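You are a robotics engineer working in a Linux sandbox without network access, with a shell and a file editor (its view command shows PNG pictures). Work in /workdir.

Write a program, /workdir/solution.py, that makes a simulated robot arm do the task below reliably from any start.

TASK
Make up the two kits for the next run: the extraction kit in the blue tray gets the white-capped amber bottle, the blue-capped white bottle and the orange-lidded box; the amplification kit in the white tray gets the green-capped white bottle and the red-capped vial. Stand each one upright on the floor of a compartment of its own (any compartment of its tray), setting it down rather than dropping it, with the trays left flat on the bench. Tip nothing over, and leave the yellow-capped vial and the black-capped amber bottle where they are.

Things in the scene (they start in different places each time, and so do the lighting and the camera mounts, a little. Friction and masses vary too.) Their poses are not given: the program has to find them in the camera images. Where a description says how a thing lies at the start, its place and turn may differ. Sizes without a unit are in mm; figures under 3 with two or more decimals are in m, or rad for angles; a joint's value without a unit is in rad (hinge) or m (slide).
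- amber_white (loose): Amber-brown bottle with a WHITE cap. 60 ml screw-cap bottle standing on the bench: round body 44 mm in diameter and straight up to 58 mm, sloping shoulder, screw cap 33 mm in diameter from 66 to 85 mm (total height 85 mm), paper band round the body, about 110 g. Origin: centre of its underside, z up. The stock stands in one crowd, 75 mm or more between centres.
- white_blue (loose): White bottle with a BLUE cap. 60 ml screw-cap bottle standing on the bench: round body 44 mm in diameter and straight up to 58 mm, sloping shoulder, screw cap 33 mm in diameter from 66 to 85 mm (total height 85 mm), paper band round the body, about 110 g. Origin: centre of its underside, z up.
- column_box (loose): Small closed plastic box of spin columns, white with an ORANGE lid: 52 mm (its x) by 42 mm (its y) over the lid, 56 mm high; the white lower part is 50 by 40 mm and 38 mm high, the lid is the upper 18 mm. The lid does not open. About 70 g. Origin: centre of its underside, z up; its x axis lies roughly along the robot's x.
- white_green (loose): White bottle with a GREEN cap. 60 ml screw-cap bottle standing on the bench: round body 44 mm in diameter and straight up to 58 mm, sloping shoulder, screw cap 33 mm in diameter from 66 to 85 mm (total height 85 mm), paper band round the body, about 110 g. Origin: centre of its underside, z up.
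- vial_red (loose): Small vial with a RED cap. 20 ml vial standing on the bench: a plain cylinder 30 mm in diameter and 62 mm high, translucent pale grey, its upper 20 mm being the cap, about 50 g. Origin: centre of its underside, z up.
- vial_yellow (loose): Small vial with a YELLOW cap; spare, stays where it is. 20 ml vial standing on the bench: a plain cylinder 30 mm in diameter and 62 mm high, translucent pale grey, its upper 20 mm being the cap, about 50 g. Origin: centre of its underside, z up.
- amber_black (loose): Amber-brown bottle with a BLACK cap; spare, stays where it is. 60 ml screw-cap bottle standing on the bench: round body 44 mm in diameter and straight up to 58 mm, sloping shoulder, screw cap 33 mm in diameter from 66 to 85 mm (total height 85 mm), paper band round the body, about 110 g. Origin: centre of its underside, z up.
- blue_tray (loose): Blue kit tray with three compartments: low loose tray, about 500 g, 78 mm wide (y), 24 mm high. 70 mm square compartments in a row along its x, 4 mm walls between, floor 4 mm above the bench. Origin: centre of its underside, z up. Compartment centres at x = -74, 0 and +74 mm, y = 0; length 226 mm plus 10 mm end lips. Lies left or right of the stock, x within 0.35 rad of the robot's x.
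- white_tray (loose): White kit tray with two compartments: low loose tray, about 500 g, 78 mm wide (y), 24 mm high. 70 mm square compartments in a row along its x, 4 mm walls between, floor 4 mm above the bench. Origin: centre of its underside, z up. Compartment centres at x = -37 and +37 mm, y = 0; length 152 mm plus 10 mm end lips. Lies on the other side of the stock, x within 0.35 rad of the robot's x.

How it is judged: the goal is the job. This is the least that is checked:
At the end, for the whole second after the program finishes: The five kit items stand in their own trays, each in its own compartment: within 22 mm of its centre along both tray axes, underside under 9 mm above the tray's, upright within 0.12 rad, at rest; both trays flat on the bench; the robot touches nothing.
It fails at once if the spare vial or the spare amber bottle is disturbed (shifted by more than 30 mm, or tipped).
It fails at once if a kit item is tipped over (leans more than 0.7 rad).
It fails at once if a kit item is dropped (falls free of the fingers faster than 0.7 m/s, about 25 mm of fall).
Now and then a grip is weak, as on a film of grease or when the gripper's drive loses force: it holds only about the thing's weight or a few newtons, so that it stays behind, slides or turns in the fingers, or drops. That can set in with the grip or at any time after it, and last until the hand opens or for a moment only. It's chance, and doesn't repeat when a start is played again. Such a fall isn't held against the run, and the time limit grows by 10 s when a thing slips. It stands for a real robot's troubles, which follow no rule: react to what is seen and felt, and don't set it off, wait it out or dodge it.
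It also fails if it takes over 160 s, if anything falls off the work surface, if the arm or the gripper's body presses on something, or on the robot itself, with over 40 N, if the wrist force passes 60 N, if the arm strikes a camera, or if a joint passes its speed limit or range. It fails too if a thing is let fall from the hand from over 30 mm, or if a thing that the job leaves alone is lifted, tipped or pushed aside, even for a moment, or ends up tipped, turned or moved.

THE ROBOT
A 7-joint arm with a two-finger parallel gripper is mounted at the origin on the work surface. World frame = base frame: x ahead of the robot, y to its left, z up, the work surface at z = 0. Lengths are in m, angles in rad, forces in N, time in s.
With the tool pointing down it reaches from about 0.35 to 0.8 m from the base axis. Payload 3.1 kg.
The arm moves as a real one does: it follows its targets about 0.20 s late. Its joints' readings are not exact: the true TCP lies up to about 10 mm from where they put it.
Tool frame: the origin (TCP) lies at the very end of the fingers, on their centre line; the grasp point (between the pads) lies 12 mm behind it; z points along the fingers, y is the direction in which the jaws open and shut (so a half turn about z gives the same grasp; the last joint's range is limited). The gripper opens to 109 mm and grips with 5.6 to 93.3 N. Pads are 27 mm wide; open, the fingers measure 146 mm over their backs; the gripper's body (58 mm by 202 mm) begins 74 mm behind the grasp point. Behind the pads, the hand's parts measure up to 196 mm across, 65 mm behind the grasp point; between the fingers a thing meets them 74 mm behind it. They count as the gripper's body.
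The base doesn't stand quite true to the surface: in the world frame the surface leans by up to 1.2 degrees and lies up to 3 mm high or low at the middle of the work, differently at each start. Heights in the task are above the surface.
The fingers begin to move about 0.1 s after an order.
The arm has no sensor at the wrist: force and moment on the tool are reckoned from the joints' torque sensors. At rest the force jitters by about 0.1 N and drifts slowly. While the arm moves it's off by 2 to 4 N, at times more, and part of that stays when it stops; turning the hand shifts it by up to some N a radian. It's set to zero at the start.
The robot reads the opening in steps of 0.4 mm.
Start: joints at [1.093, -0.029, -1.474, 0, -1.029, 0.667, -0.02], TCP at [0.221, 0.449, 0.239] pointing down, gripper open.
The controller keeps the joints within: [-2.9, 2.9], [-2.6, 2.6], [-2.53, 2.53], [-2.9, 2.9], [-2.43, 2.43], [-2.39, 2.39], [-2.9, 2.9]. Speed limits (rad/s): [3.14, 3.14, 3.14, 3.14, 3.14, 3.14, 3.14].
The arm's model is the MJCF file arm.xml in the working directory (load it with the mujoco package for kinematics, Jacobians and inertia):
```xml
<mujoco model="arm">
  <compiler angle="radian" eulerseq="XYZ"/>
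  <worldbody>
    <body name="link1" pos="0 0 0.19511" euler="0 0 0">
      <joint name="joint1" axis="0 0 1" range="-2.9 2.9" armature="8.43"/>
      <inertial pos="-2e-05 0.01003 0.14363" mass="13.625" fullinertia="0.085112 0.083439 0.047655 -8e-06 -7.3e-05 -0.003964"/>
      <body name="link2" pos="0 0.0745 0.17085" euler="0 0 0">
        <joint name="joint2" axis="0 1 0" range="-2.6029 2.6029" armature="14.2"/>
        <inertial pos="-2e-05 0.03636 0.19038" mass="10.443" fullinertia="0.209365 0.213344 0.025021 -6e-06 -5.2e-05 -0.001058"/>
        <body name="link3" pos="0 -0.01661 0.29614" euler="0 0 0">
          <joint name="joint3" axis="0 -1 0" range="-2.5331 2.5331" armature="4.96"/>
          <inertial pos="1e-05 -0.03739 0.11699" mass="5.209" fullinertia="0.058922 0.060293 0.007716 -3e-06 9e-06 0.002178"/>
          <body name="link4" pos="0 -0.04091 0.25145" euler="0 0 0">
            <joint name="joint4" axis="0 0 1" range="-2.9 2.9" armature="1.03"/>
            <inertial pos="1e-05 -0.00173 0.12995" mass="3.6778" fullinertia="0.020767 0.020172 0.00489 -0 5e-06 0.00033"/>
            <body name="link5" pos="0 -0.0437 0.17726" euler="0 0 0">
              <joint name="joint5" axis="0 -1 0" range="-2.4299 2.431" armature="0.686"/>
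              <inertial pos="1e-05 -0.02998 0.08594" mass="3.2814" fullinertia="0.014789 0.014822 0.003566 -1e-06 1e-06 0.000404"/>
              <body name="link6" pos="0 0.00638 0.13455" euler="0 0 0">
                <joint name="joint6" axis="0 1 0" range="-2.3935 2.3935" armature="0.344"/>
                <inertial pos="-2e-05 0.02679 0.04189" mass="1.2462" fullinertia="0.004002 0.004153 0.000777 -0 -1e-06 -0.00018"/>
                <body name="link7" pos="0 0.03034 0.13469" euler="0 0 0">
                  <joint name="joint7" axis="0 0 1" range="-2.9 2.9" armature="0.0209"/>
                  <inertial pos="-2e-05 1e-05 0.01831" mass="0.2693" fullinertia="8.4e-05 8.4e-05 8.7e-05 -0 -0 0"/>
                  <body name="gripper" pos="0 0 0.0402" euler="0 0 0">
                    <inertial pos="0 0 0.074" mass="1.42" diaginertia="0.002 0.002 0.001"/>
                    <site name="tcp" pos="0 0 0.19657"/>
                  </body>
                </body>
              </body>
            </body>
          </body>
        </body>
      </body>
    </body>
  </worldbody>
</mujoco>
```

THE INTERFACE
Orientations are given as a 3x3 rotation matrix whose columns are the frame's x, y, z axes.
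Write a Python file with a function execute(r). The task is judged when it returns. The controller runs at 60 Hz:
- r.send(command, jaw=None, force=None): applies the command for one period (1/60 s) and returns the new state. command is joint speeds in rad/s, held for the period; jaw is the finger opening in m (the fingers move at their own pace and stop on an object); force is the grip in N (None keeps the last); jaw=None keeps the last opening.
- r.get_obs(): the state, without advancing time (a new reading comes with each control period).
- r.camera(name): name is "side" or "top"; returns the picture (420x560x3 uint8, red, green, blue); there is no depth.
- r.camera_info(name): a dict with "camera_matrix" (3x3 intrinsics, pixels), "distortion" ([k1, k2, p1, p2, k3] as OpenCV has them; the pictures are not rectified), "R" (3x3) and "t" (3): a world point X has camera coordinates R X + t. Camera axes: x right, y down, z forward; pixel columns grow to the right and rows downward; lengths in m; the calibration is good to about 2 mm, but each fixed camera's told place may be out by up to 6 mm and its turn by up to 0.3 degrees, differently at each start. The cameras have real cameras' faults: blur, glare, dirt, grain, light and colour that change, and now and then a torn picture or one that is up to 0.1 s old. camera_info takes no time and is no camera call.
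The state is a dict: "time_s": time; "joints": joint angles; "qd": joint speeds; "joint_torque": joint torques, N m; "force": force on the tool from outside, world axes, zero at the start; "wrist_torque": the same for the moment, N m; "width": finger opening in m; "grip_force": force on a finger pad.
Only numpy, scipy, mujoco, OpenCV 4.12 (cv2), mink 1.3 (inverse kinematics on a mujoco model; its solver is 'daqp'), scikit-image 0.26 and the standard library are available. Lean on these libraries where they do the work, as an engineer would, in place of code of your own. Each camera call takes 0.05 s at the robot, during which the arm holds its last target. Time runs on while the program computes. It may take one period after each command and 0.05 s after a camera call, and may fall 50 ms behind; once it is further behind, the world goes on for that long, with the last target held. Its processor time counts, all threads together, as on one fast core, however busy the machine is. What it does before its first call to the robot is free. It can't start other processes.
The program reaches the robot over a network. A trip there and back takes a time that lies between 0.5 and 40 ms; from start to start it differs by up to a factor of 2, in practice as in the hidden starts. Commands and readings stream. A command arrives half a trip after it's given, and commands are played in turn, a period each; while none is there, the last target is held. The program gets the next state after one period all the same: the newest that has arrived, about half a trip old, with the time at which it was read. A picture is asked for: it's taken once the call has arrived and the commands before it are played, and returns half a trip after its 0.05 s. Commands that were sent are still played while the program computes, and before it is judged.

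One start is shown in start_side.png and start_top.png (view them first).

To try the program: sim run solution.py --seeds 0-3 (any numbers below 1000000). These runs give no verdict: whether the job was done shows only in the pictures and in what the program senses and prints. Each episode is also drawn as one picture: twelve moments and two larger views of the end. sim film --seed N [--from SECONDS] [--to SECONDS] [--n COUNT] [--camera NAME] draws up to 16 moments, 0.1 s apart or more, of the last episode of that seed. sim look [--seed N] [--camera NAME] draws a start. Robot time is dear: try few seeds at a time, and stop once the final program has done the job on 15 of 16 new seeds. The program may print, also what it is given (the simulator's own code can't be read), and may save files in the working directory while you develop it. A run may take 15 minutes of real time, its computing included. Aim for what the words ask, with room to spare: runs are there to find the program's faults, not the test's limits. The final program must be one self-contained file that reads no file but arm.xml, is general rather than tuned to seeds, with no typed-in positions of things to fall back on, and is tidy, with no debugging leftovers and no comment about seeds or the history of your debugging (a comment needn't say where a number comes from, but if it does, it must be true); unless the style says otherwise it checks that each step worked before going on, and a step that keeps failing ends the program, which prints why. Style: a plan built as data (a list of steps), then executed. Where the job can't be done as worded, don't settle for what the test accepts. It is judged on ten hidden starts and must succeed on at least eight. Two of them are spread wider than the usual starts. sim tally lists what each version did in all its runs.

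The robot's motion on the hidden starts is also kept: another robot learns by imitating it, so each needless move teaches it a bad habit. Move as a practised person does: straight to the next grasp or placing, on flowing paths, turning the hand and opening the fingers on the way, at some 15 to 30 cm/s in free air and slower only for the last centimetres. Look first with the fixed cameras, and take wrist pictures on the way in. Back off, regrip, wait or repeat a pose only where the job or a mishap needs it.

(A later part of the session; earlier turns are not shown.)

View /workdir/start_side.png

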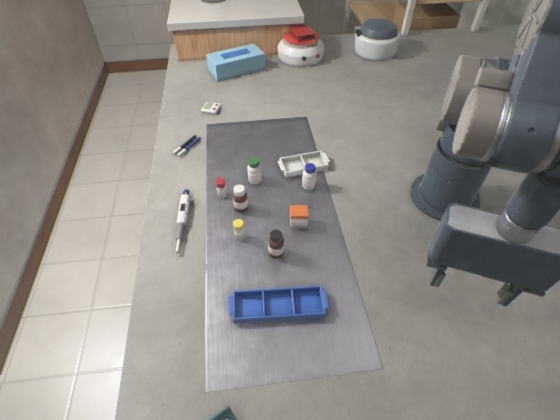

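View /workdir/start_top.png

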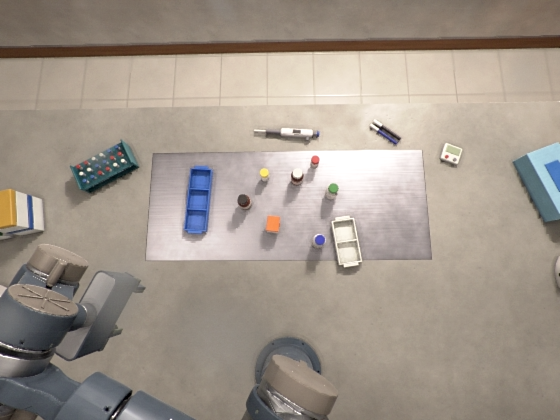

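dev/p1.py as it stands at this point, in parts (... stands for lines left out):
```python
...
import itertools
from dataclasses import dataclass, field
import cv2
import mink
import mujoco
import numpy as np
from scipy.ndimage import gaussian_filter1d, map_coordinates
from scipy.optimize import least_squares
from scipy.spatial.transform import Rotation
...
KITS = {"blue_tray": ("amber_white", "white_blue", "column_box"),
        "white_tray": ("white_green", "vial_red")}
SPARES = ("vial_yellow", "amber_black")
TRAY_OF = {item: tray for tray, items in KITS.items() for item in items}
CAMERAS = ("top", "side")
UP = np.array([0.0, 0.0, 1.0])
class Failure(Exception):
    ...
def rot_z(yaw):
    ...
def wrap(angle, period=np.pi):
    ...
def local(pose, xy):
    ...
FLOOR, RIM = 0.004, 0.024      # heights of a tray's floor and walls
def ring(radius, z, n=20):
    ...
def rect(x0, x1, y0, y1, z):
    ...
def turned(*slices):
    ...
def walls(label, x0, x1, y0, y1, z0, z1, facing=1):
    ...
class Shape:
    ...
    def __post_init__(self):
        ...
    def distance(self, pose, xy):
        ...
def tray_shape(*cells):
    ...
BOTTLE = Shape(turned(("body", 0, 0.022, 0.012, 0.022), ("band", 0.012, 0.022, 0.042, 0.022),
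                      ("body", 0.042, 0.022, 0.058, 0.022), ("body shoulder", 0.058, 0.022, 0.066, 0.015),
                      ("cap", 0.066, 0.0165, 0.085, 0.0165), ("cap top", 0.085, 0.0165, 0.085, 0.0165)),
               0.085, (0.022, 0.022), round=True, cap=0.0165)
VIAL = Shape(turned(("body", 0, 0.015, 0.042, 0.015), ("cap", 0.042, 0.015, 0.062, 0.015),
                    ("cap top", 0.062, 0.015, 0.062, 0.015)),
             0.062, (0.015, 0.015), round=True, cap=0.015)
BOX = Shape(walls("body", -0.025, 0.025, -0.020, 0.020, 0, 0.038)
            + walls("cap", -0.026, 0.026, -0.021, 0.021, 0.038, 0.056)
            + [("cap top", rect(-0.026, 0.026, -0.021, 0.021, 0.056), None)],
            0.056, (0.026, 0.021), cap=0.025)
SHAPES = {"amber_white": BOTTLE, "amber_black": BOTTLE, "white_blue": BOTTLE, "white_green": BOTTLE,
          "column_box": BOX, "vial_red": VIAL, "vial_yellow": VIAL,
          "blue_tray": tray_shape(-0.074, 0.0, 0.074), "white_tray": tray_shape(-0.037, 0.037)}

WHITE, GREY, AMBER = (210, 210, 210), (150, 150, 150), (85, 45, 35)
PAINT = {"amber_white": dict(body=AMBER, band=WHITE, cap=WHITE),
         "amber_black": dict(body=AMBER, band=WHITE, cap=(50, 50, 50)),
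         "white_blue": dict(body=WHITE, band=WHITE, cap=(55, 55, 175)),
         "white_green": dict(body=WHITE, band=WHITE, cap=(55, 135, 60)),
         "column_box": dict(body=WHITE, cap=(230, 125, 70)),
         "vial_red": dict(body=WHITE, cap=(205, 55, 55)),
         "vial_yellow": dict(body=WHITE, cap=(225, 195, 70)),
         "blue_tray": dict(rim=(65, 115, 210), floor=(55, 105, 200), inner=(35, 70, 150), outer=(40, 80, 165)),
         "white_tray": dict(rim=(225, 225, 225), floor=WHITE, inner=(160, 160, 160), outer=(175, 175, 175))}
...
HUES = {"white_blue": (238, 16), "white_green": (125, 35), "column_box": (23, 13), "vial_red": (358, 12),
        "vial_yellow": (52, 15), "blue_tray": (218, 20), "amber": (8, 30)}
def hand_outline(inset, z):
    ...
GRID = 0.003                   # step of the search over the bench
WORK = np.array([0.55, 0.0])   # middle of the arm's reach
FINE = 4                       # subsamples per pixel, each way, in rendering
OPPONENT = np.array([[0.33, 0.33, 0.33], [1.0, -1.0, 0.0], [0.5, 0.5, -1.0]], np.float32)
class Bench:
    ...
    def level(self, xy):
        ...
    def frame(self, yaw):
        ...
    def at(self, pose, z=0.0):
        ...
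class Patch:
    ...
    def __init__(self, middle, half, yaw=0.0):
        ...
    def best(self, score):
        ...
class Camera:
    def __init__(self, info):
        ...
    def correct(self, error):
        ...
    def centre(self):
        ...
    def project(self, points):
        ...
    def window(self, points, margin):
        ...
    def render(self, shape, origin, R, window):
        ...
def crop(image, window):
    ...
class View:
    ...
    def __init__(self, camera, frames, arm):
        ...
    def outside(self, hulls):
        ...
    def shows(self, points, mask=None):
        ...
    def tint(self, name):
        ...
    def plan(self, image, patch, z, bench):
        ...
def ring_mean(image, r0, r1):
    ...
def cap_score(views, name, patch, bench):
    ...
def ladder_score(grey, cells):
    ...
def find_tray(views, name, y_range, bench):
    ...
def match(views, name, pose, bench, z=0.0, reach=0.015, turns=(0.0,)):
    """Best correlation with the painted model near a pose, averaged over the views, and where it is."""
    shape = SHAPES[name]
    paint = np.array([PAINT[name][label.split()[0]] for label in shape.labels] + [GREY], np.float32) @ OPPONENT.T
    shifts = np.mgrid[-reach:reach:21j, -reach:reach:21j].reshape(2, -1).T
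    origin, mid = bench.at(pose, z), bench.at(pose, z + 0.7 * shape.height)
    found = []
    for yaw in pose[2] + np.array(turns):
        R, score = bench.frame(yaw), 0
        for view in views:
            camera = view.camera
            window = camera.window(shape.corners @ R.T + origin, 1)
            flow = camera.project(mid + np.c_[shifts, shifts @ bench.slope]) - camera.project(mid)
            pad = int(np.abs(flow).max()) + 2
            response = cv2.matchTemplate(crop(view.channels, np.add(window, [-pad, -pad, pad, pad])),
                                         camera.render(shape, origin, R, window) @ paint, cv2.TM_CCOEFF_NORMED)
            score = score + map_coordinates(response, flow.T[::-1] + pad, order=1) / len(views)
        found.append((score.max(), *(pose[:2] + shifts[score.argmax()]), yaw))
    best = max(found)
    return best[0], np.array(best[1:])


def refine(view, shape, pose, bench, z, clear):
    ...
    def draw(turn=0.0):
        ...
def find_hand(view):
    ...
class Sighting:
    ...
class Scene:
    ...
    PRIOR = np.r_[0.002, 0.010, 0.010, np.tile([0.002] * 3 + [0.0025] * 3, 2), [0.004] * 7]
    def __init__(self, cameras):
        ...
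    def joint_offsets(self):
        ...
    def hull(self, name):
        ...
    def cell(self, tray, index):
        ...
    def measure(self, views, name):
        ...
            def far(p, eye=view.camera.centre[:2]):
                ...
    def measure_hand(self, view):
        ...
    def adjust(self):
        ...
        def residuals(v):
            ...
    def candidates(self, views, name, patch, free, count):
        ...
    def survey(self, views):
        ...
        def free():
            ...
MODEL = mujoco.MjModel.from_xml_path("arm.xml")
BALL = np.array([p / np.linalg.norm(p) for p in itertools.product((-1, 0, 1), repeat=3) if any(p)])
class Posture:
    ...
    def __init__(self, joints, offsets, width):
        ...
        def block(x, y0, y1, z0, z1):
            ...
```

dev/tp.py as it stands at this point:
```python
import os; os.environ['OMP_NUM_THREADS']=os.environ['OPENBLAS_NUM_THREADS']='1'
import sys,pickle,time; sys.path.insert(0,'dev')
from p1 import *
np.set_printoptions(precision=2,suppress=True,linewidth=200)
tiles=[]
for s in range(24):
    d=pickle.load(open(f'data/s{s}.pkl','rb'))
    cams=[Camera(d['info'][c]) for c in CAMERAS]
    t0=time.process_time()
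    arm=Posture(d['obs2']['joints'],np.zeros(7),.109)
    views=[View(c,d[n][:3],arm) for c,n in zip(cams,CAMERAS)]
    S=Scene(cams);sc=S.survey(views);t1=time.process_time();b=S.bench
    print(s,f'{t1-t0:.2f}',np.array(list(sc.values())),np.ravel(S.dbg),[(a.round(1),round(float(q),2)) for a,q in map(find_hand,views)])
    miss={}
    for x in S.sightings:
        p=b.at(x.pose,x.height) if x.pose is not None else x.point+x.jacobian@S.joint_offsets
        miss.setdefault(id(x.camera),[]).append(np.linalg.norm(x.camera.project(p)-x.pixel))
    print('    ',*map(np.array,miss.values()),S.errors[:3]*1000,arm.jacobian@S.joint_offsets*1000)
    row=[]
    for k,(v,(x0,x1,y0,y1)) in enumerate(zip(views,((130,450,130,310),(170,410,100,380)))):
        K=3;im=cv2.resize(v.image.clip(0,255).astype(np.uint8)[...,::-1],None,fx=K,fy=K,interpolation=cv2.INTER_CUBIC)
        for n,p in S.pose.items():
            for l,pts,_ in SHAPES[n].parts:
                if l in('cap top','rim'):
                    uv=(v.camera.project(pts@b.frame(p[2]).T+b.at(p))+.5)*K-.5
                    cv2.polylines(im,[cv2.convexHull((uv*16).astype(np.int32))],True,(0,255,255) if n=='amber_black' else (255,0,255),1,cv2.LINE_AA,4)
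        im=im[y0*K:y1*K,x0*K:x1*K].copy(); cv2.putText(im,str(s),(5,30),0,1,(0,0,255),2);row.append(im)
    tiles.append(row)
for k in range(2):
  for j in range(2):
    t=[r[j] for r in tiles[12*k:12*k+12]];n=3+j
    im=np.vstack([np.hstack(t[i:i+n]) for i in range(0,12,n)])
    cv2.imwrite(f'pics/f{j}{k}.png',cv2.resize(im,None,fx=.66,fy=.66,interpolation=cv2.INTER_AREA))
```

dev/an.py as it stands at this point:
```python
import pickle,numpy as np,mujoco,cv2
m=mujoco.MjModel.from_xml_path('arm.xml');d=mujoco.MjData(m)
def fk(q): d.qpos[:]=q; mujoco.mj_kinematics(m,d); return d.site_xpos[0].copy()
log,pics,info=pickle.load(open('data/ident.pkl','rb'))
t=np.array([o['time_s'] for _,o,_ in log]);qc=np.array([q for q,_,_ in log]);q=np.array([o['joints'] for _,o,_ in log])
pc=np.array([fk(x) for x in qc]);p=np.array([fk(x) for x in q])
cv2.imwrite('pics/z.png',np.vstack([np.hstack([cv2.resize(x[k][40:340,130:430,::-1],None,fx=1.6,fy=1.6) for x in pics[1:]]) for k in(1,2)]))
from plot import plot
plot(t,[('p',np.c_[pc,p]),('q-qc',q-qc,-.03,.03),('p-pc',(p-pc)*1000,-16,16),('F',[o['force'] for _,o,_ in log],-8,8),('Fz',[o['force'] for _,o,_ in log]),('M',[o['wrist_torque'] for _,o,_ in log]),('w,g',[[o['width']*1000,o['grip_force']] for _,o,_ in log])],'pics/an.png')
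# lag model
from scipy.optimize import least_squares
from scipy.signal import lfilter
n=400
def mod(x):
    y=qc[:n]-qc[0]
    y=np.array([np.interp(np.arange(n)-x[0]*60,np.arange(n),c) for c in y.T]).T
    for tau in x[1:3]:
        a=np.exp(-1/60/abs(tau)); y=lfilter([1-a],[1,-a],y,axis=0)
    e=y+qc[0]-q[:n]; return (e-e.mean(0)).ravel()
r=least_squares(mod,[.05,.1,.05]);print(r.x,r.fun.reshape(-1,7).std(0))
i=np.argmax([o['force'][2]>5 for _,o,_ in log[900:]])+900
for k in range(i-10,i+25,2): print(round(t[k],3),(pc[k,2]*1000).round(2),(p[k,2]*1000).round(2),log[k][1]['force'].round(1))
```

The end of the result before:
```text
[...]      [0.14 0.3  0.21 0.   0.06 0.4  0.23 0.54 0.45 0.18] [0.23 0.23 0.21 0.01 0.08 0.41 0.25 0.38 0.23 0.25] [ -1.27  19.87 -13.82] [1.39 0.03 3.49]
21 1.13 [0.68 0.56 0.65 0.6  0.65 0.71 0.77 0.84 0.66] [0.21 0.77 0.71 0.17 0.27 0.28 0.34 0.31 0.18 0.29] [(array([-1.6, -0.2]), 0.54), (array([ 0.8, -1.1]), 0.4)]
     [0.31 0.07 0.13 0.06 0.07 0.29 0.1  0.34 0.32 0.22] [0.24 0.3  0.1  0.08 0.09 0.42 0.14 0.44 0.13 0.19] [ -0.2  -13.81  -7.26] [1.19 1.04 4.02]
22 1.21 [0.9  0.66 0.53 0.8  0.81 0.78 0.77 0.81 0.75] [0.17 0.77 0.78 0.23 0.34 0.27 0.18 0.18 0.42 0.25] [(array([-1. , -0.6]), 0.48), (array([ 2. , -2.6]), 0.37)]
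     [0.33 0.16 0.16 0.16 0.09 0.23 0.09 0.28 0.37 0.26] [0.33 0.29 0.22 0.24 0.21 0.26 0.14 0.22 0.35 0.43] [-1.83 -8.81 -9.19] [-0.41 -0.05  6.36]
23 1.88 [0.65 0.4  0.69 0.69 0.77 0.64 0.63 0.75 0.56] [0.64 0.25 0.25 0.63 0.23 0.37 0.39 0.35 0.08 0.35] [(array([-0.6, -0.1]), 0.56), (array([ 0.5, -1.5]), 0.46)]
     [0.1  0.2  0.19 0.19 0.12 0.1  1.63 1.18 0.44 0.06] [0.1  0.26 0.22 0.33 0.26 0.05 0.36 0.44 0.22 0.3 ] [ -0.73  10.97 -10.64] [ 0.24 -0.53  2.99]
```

```bash
cd /workdir; python - <<'E'
s=open('dev/p1.py').read()
s=s.replace('''WHITE, GREY, AMBER = (210, 210, 210), (150, 150, 150), (85, 45, 35)''','''WHITE, AMBER = (210, 210, 210), (85, 45, 35)
BACKDROPS = ((145, 145, 145), (290, 290, 290))   # the mat, dull and glaring''')
s=s.replace('''    paint = np.array([PAINT[name][label.split()[0]] for label in shape.labels] + [GREY], np.float32) @ OPPONENT.T
''','''    paint = [PAINT[name][label.split()[0]] for label in shape.labels]
    paints = [np.array(paint + [backdrop], np.float32) @ OPPONENT.T for backdrop in BACKDROPS]
''')
s=s.replace('''            response = cv2.matchTemplate(crop(view.channels, np.add(window, [-pad, -pad, pad, pad])),
                                         camera.render(shape, origin, R, window) @ paint, cv2.TM_CCOEFF_NORMED)
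''','''            seen = crop(view.channels, np.add(window, [-pad, -pad, pad, pad]))
            layers = camera.render(shape, origin, R, window)
            response = np.max([cv2.matchTemplate(seen, layers @ p, cv2.TM_CCOEFF_NORMED) for p in paints], 0)
''')
open('dev/p1.py','w').write(s)
E
python dev/tp.py | cut -c1-125
cat > dev/hd.py <<'E'
import os; os.environ['OMP_NUM_THREADS']=os.environ['OPENBLAS_NUM_THREADS']='1'
import sys,pickle,time; sys.path.insert(0,'dev')
import p1; from p1 import *
np.set_printoptions(precision=2,suppress=True,linewidth=200)
V=[]
for s in range(0,24):
    d=pickle.load(open(f'data/s{s}.pkl','rb'))
    arm=Posture(d['obs2']['joints'],np.zeros(7),.109)
    V+=[View(Camera(d['info'][n]),d[n][:3],arm) for n in CAMERAS]
log,pics,info=pickle.load(open('data/ident.pkl','rb'))
W=[View(Camera(info['side']),[x[2]],Posture(x[0]['joints'],np.zeros(7),x[0]['width'])) for x in pics[1:]]
names='HAND_X HAND_Y HAND_R HAND_Z0 HAND_Z1 HAND_B'.split()
def ev():
    r=[find_hand(v) for v in V]; sh=np.array([a for a,_ in r]).reshape(-1,4)
    return np.mean([q for _,q in r]),sh.mean(0),sh.std(0),np.ravel([find_hand(w)[0] for w in W])
for it in range(2):
  for n in names:
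    v0=getattr(p1,n);res=[]
    for dv in (-.003,-.002,-.001,0,.001,.002,.003):
        setattr(p1,n,v0+dv);res.append((ev()[0],v0+dv))
    setattr(p1,n,max(res)[1]);print(n,round(max(res)[1],4),np.array([r[0] for r in res])*100,*ev()[1:])
E
python dev/hd.py
```

View /workdir/pics/f01.png

```text
0 1.69 [0.87 0.87 0.81 0.82 0.84 0.83 0.85 0.86 0.56] [0.43 0.85 0.83 0.23 0.31 0.32 0.15 0.31 0.31 0.11] [(array([-1.4, -0.5
     [0.09 0.31 0.09 0.1  0.14 0.33 0.16 0.28 0.25 0.23] [0.1  0.33 0.1  0.13 0.17 0.37 0.12 0.49 0.35 0.34] [-0.97  1.86 13.
1 1.37 [0.87 0.8  0.85 0.77 0.84 0.78 0.82 0.85 0.81] [0.52 0.82 0.78 0.19 0.18 0.32 0.34 0.23 0.41 0.28] [(array([-2. , -0.1
     [0.22 0.08 0.18 0.16 0.03 0.15 0.13 0.24 0.49 0.25] [0.19 0.15 0.27 0.26 0.15 0.35 0.17 0.16 0.31 0.23] [ -0.6  -22.32  
2 1.42 [0.87 0.76 0.8  0.83 0.84 0.69 0.77 0.82 0.51] [0.4  0.77 0.69 0.19 0.33 0.37 0.24 0.27 0.29 0.19] [(array([-1.6, -1.1
     [0.1  0.21 0.18 0.15 0.09 0.22 0.27 0.31 0.46 0.3 ] [0.14 0.1  0.06 0.11 0.06 0.2  0.37 0.45 0.27 0.27] [-1.41 11.15  3.
3 1.38 [0.8  0.73 0.73 0.77 0.8  0.62 0.77 0.85 0.55] [0.54 0.77 0.62 0.35 0.35 0.38 0.25 0.34 0.5  0.38] [(array([-1.4, -0.9
     [0.21 0.09 0.14 0.09 0.22 0.14 0.66 0.34 0.45 0.54] [0.2  0.07 0.16 0.16 0.13 0.25 0.3  0.54 0.33 0.39] [-1.23 16.23 -6.
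4 1.58 [0.84 0.74 0.77 0.78 0.81 0.77 0.79 0.86 0.78] [0.62 0.79 0.77 0.2  0.32 0.33 0.14 0.29 0.37 0.29] [(array([-1.2, -0.5
     [0.15 0.11 0.06 0.06 0.03 0.14 0.25 0.13 0.88 0.19] [0.16 0.14 0.07 0.09 0.03 0.18 0.61 0.11 0.31 0.28] [ -0.89 -19.39  
5 1.90 [0.87 0.84 0.79 0.81 0.9  0.74 0.79 0.86 0.36] [0.47 0.79 0.74 0.06 0.3  0.31 0.2  0.26 0.32 0.17] [(array([-1.1, -0.4
     [0.18 0.23 0.8  0.05 0.21 0.52 0.39 0.28 0.05 0.19] [0.18 0.3  0.59 0.07 0.19 0.27 0.17 0.43 0.03 0.26] [-0.93 12.5  12.
6 1.83 [0.9  0.89 0.9  0.84 0.87 0.83 0.88 0.85 0.54] [0.63 0.88 0.83 0.23 0.28 0.24 0.31 0.3  0.16 0.18] [(array([-1.9,  0.2
     [0.19 0.13 0.18 0.09 0.14 0.24 0.23 0.18 0.66 0.24] [0.16 0.14 0.24 0.09 0.2  0.23 0.2  0.32 0.79 0.14] [ -0.53 -10.34  
7 1.54 [0.75 0.74 0.71 0.8  0.84 0.74 0.81 0.87 0.76] [0.57 0.81 0.74 0.34 0.3  0.39 0.42 0.36 0.44 0.39] [(array([-1.4, -0.6
     [0.17 0.16 0.02 0.06 0.18 0.24 0.13 0.17 0.53 0.23] [0.13 0.11 0.04 0.09 0.18 0.37 0.2  0.13 0.37 0.24] [-1.02  8.56  9.
8 1.56 [0.8  0.78 0.78 0.73 0.84 0.75 0.88 0.72 0.49] [0.64 0.88 0.75 0.42 0.32 0.37 0.29 0.28 0.28 0.34] [(array([-0.9,  0. 
     [0.07 0.3  0.13 0.13 0.13 0.23 0.08 0.09 0.55 0.09] [0.1  0.19 0.22 0.17 0.15 0.18 0.12 0.14 0.19 0.4 ] [-0.95  4.06 -2.
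9 1.54 [0.75 0.73 0.78 0.7  0.76 0.82 0.84 0.85 0.78] [0.57 0.84 0.82 0.19 0.29 0.33 0.08 0.16 0.25 0.26] [(array([-2.8, -1. 
     [0.35 0.12 0.09 0.58 0.13 0.39 0.13 0.38 0.25 0.42] [0.25 0.15 0.12 0.21 0.16 0.38 0.12 0.3  0.29 0.27] [ -1.94 -12.9   
10 1.78 [0.93 0.74 0.83 0.8  0.88 0.8  0.84 0.83 0.72] [0.6  0.84 0.8  0.21 0.31 0.28 0.23 0.32 0.26 0.35] [(array([-2.1, -0.
     [0.07 0.25 0.06 0.06 0.23 0.31 0.09 0.17 0.19 0.25] [0.09 0.48 0.09 0.09 0.28 0.26 0.08 0.21 0.26 0.09] [-1.08 -6.05  6.
11 1.82 [0.79 0.66 0.74 0.63 0.75 0.77 0.87 0.85 0.57] [0.6  0.87 0.77 0.27 0.32 0.31 0.3  0.28 0.33 0.32] [(array([-1.5,  0.
     [0.15 0.15 0.07 0.43 0.21 0.35 0.2  0.17 0.61 0.36] [0.24 0.29 0.11 0.51 0.28 0.18 0.29 0.17 0.26 0.46] [ -1.87   6.66 -
12 1.72 [0.76 0.73 0.72 0.68 0.86 0.78 0.79 0.79 0.49] [0.65 0.79 0.78 0.42 0.32 0.39 0.38 0.45 0.23 0.25] [(array([-2. , -0.
     [0.22 0.47 0.55 0.29 0.15 0.39 0.52 0.21 2.52 0.25] [0.26 0.19 0.43 0.65 0.22 0.22 0.31 0.18 0.23 0.24] [-1.27  3.92 -9.
13 1.57 [0.76 0.64 0.73 0.68 0.78 0.86 0.87 0.9  0.62] [0.59 0.87 0.86 0.3  0.31 0.33 0.29 0.14 0.26 0.36] [(array([-2.5,  0.
     [0.23 0.09 0.09 0.06 0.08 0.24 0.25 0.28 0.2  0.43] [0.16 0.05 0.08 0.05 0.07 0.34 0.13 0.42 0.08 0.43] [-0.4   0.9   1.
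14 1.82 [0.73 0.56 0.64 0.66 0.74 0.68 0.82 0.7  0.62] [0.65 0.82 0.68 0.43 0.32 0.4  0.44 0.35 0.24 0.31] [(array([-1.4, -0.
     [0.08 0.17 0.06 0.27 0.1  0.26 0.24 0.12 1.27 0.22] [0.15 0.3  0.08 0.34 0.14 0.79 0.48 0.17 0.37 0.24] [-0.35  5.12 -6.
15 1.74 [0.77 0.72 0.73 0.63 0.78 0.59 0.8  0.76 0.43] [0.69 0.8  0.59 0.5  0.32 0.36 0.34 0.37 0.42 0.44] [(array([-1.5,  0.
     [0.17 0.12 0.19 0.26 0.24 0.28 0.1  0.32 0.42 0.25] [0.15 0.08 0.13 0.34 0.19 0.41 0.05 0.33 0.23 0.32] [-1.6   5.43  4.
16 1.38 [0.71 0.63 0.73 0.64 0.73 0.76 0.86 0.86 0.6 ] [0.74 0.86 0.76 0.45 0.36 0.41 0.28 0.35 0.36 0.55] [(array([ 0. , -0.
     [0.35 0.38 0.17 0.16 0.15 0.38 0.17 0.42 0.28 0.19] [0.36 0.31 0.1  0.19 0.25 0.6  0.16 0.27 0.44 0.37] [-0.67  0.07 -8.
17 1.28 [0.86 0.8  0.71 0.81 0.81 0.64 0.87 0.84 0.83] [0.6  0.87 0.64 0.13 0.31 0.32 0.19 0.33 0.25 0.25] [(array([-1.4,  0.
     [0.15 0.15 0.2  0.04 0.09 0.22 0.04 0.37 0.34 0.17] [0.15 0.29 0.14 0.05 0.18 0.26 0.05 0.28 0.22 0.17] [0.26 5.48 6.5 ]
18 1.51 [0.83 0.72 0.86 0.84 0.82 0.82 0.73 0.79 0.51] [0.52 0.73 0.82 0.04 0.32 0.38 0.3  0.29 0.15 0.18] [(array([-1.9, -0.
     [0.15 0.23 0.12 0.15 0.07 0.4  0.22 0.22 0.94 0.31] [0.13 0.53 0.14 0.3  0.08 0.35 0.67 0.31 0.66 0.15] [-0.65  7.95  2.
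19 1.37 [0.69 0.7  0.76 0.75 0.77 0.78 0.69 0.73 0.46] [0.78 0.61 0.56 0.69 0.31 0.33 0.45 0.33 0.41 0.4 ] [(array([-1.4, -1.
     [0.25 0.51 0.12 0.26 0.24 0.22 0.54 0.09 0.33 0.35] [0.92 0.26 0.09 0.25 0.2  0.34 0.73 0.1  0.23 0.28] [-1.08  2.32  1.
20 1.53 [0.82 0.76 0.73 0.69 0.76 0.75 0.86 0.83 0.45] [0.63 0.86 0.75 0.19 0.21 0.38 0.16 0.34 0.06 0.23] [(array([-1. , -0.
     [0.13 0.26 0.19 0.02 0.06 0.43 0.24 0.57 0.46 0.18] [0.22 0.21 0.2  0.05 0.09 0.43 0.28 0.42 0.24 0.25] [ -1.25  19.44 -
21 1.31 [0.78 0.6  0.67 0.63 0.72 0.71 0.83 0.84 0.66] [0.55 0.83 0.71 0.29 0.39 0.35 0.44 0.38 0.36 0.33] [(array([-1.8, -0.
     [0.28 0.07 0.14 0.06 0.08 0.28 0.1  0.25 0.31 0.23] [0.22 0.29 0.11 0.08 0.1  0.41 0.15 0.33 0.13 0.19] [ -0.18 -13.55  
22 1.37 [0.91 0.66 0.76 0.8  0.81 0.77 0.84 0.85 0.75] [0.63 0.84 0.77 0.32 0.33 0.33 0.31 0.29 0.51 0.26] [(array([-1.9,  0.
     [0.33 0.16 0.16 0.16 0.1  0.23 0.09 0.3  0.37 0.25] [0.33 0.29 0.22 0.24 0.21 0.26 0.14 0.23 0.35 0.43] [-1.83 -8.76 -9.
23 1.41 [0.72 0.73 0.7  0.68 0.78 0.68 0.78 0.75 0.56] [0.68 0.38 0.71 0.78 0.25 0.39 0.46 0.4  0.25 0.38] [(array([-0.5, -0.
     [0.11 0.19 0.16 0.17 0.11 0.08 0.37 1.23 0.41 0.06] [0.11 0.24 0.18 0.29 0.25 0.05 0.24 0.45 0.22 0.31] [ -0.76  11.03 -
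HAND_X 0.03 [43.7  46.64 48.85 49.9  50.32 49.96 48.51] [-1.82 -0.09  0.3  -2.63] [1.3  1.34 1.63 1.71] [-1.    0.12 -1.    0.    0.5  -0.12  1.75 -1.  ]
HAND_Y 0.098 [51.48 51.26 50.78 50.32 49.94 49.72 49.56] [-1.14 -1.25 -1.22 -2.96] [1.32 1.35 1.68 1.8 ] [-0.75  1.25 -0.88  1.    0.25 -0.12  1.62 -1.75]
HAND_R 0.015 [50.19 50.62 50.98 51.48 51.78 52.01 52.06] [-0.99 -1.54 -1.27 -2.91] [1.27 1.36 1.72 1.83] [-0.62  1.5  -0.75  1.25  0.12 -0.12  1.75 -1.75]
HAND_Z0 -0.086 [51.61 51.85 51.99 52.06 52.01 51.84 51.52] [-0.99 -1.54 -1.27 -2.91] [1.27 1.36 1.72 1.83] [-0.62  1.5  -0.75  1.25  0.12 -0.12  1.75 -1.75]
HAND_Z1 -0.186 [51.38 51.79 52.07 52.06 51.94 51.62 51.14] [-0.83 -1.52 -1.48 -2.68] [1.28 1.35 1.71 1.79] [-0.62  1.75 -0.75  1.62  0.12  0.    1.62 -1.5 ]
HAND_B 0.002 [51.83 52.93 52.94 52.07 50.54 48.44 45.52] [-1.07 -1.45 -1.22 -2.61] [1.19 1.25 1.7  1.88] [-0.75  1.5  -0.88  1.38  0.25  0.5   1.75  0.  ]
HAND_X 0.03 [49.9  51.79 52.66 52.94 52.11 49.73 46.37] [-1.07 -1.45 -1.22 -2.61] [1.19 1.25 1.7  1.88] [-0.75  1.5  -0.88  1.38  0.25  0.5   1.75  0.  ]
HAND_Y 0.099 [52.09 52.36 52.68 52.94 52.98 52.6  52.08] [-1.29 -1.08 -0.84 -2.56] [1.19 1.29 1.62 1.88] [-0.88  1.12 -0.88  1.    0.25  0.5   1.62 -1.75]
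HAND_R 0.018 [51.93 52.36 52.71 52.98 53.12 53.19 53.28] [-1.16 -1.31 -0.99 -2.52] [1.18 1.28 1.56 1.88] [-0.62  1.5  -0.75  1.38  0.25  0.5   1.88 -0.12]
HAND_Z0 -0.087 [52.98 53.19 53.28 53.28 53.14 52.93 52.55] [-1.08 -1.24 -1.02 -2.41] [1.29 1.29 1.57 1.88] [-0.62  1.5  -0.75  1.25  0.25  0.5   1.88 -0.12]
HAND_Z1 -0.187 [52.79 53.15 53.34 53.28 53.08 52.72 52.14] [-0.99 -1.33 -1.18 -2.17] [1.18 1.31 1.59 1.89] [-0.62  1.75 -0.75  1.75  0.25  0.5   1.75  0.  ]
HAND_B 0.002 [50.   52.08 53.24 53.34 52.57 50.98 48.79] [-0.99 -1.33 -1.18 -2.17] [1.18 1.31 1.59 1.89] [-0.62  1.75 -0.75  1.75  0.25  0.5   1.75  0.  ]
```

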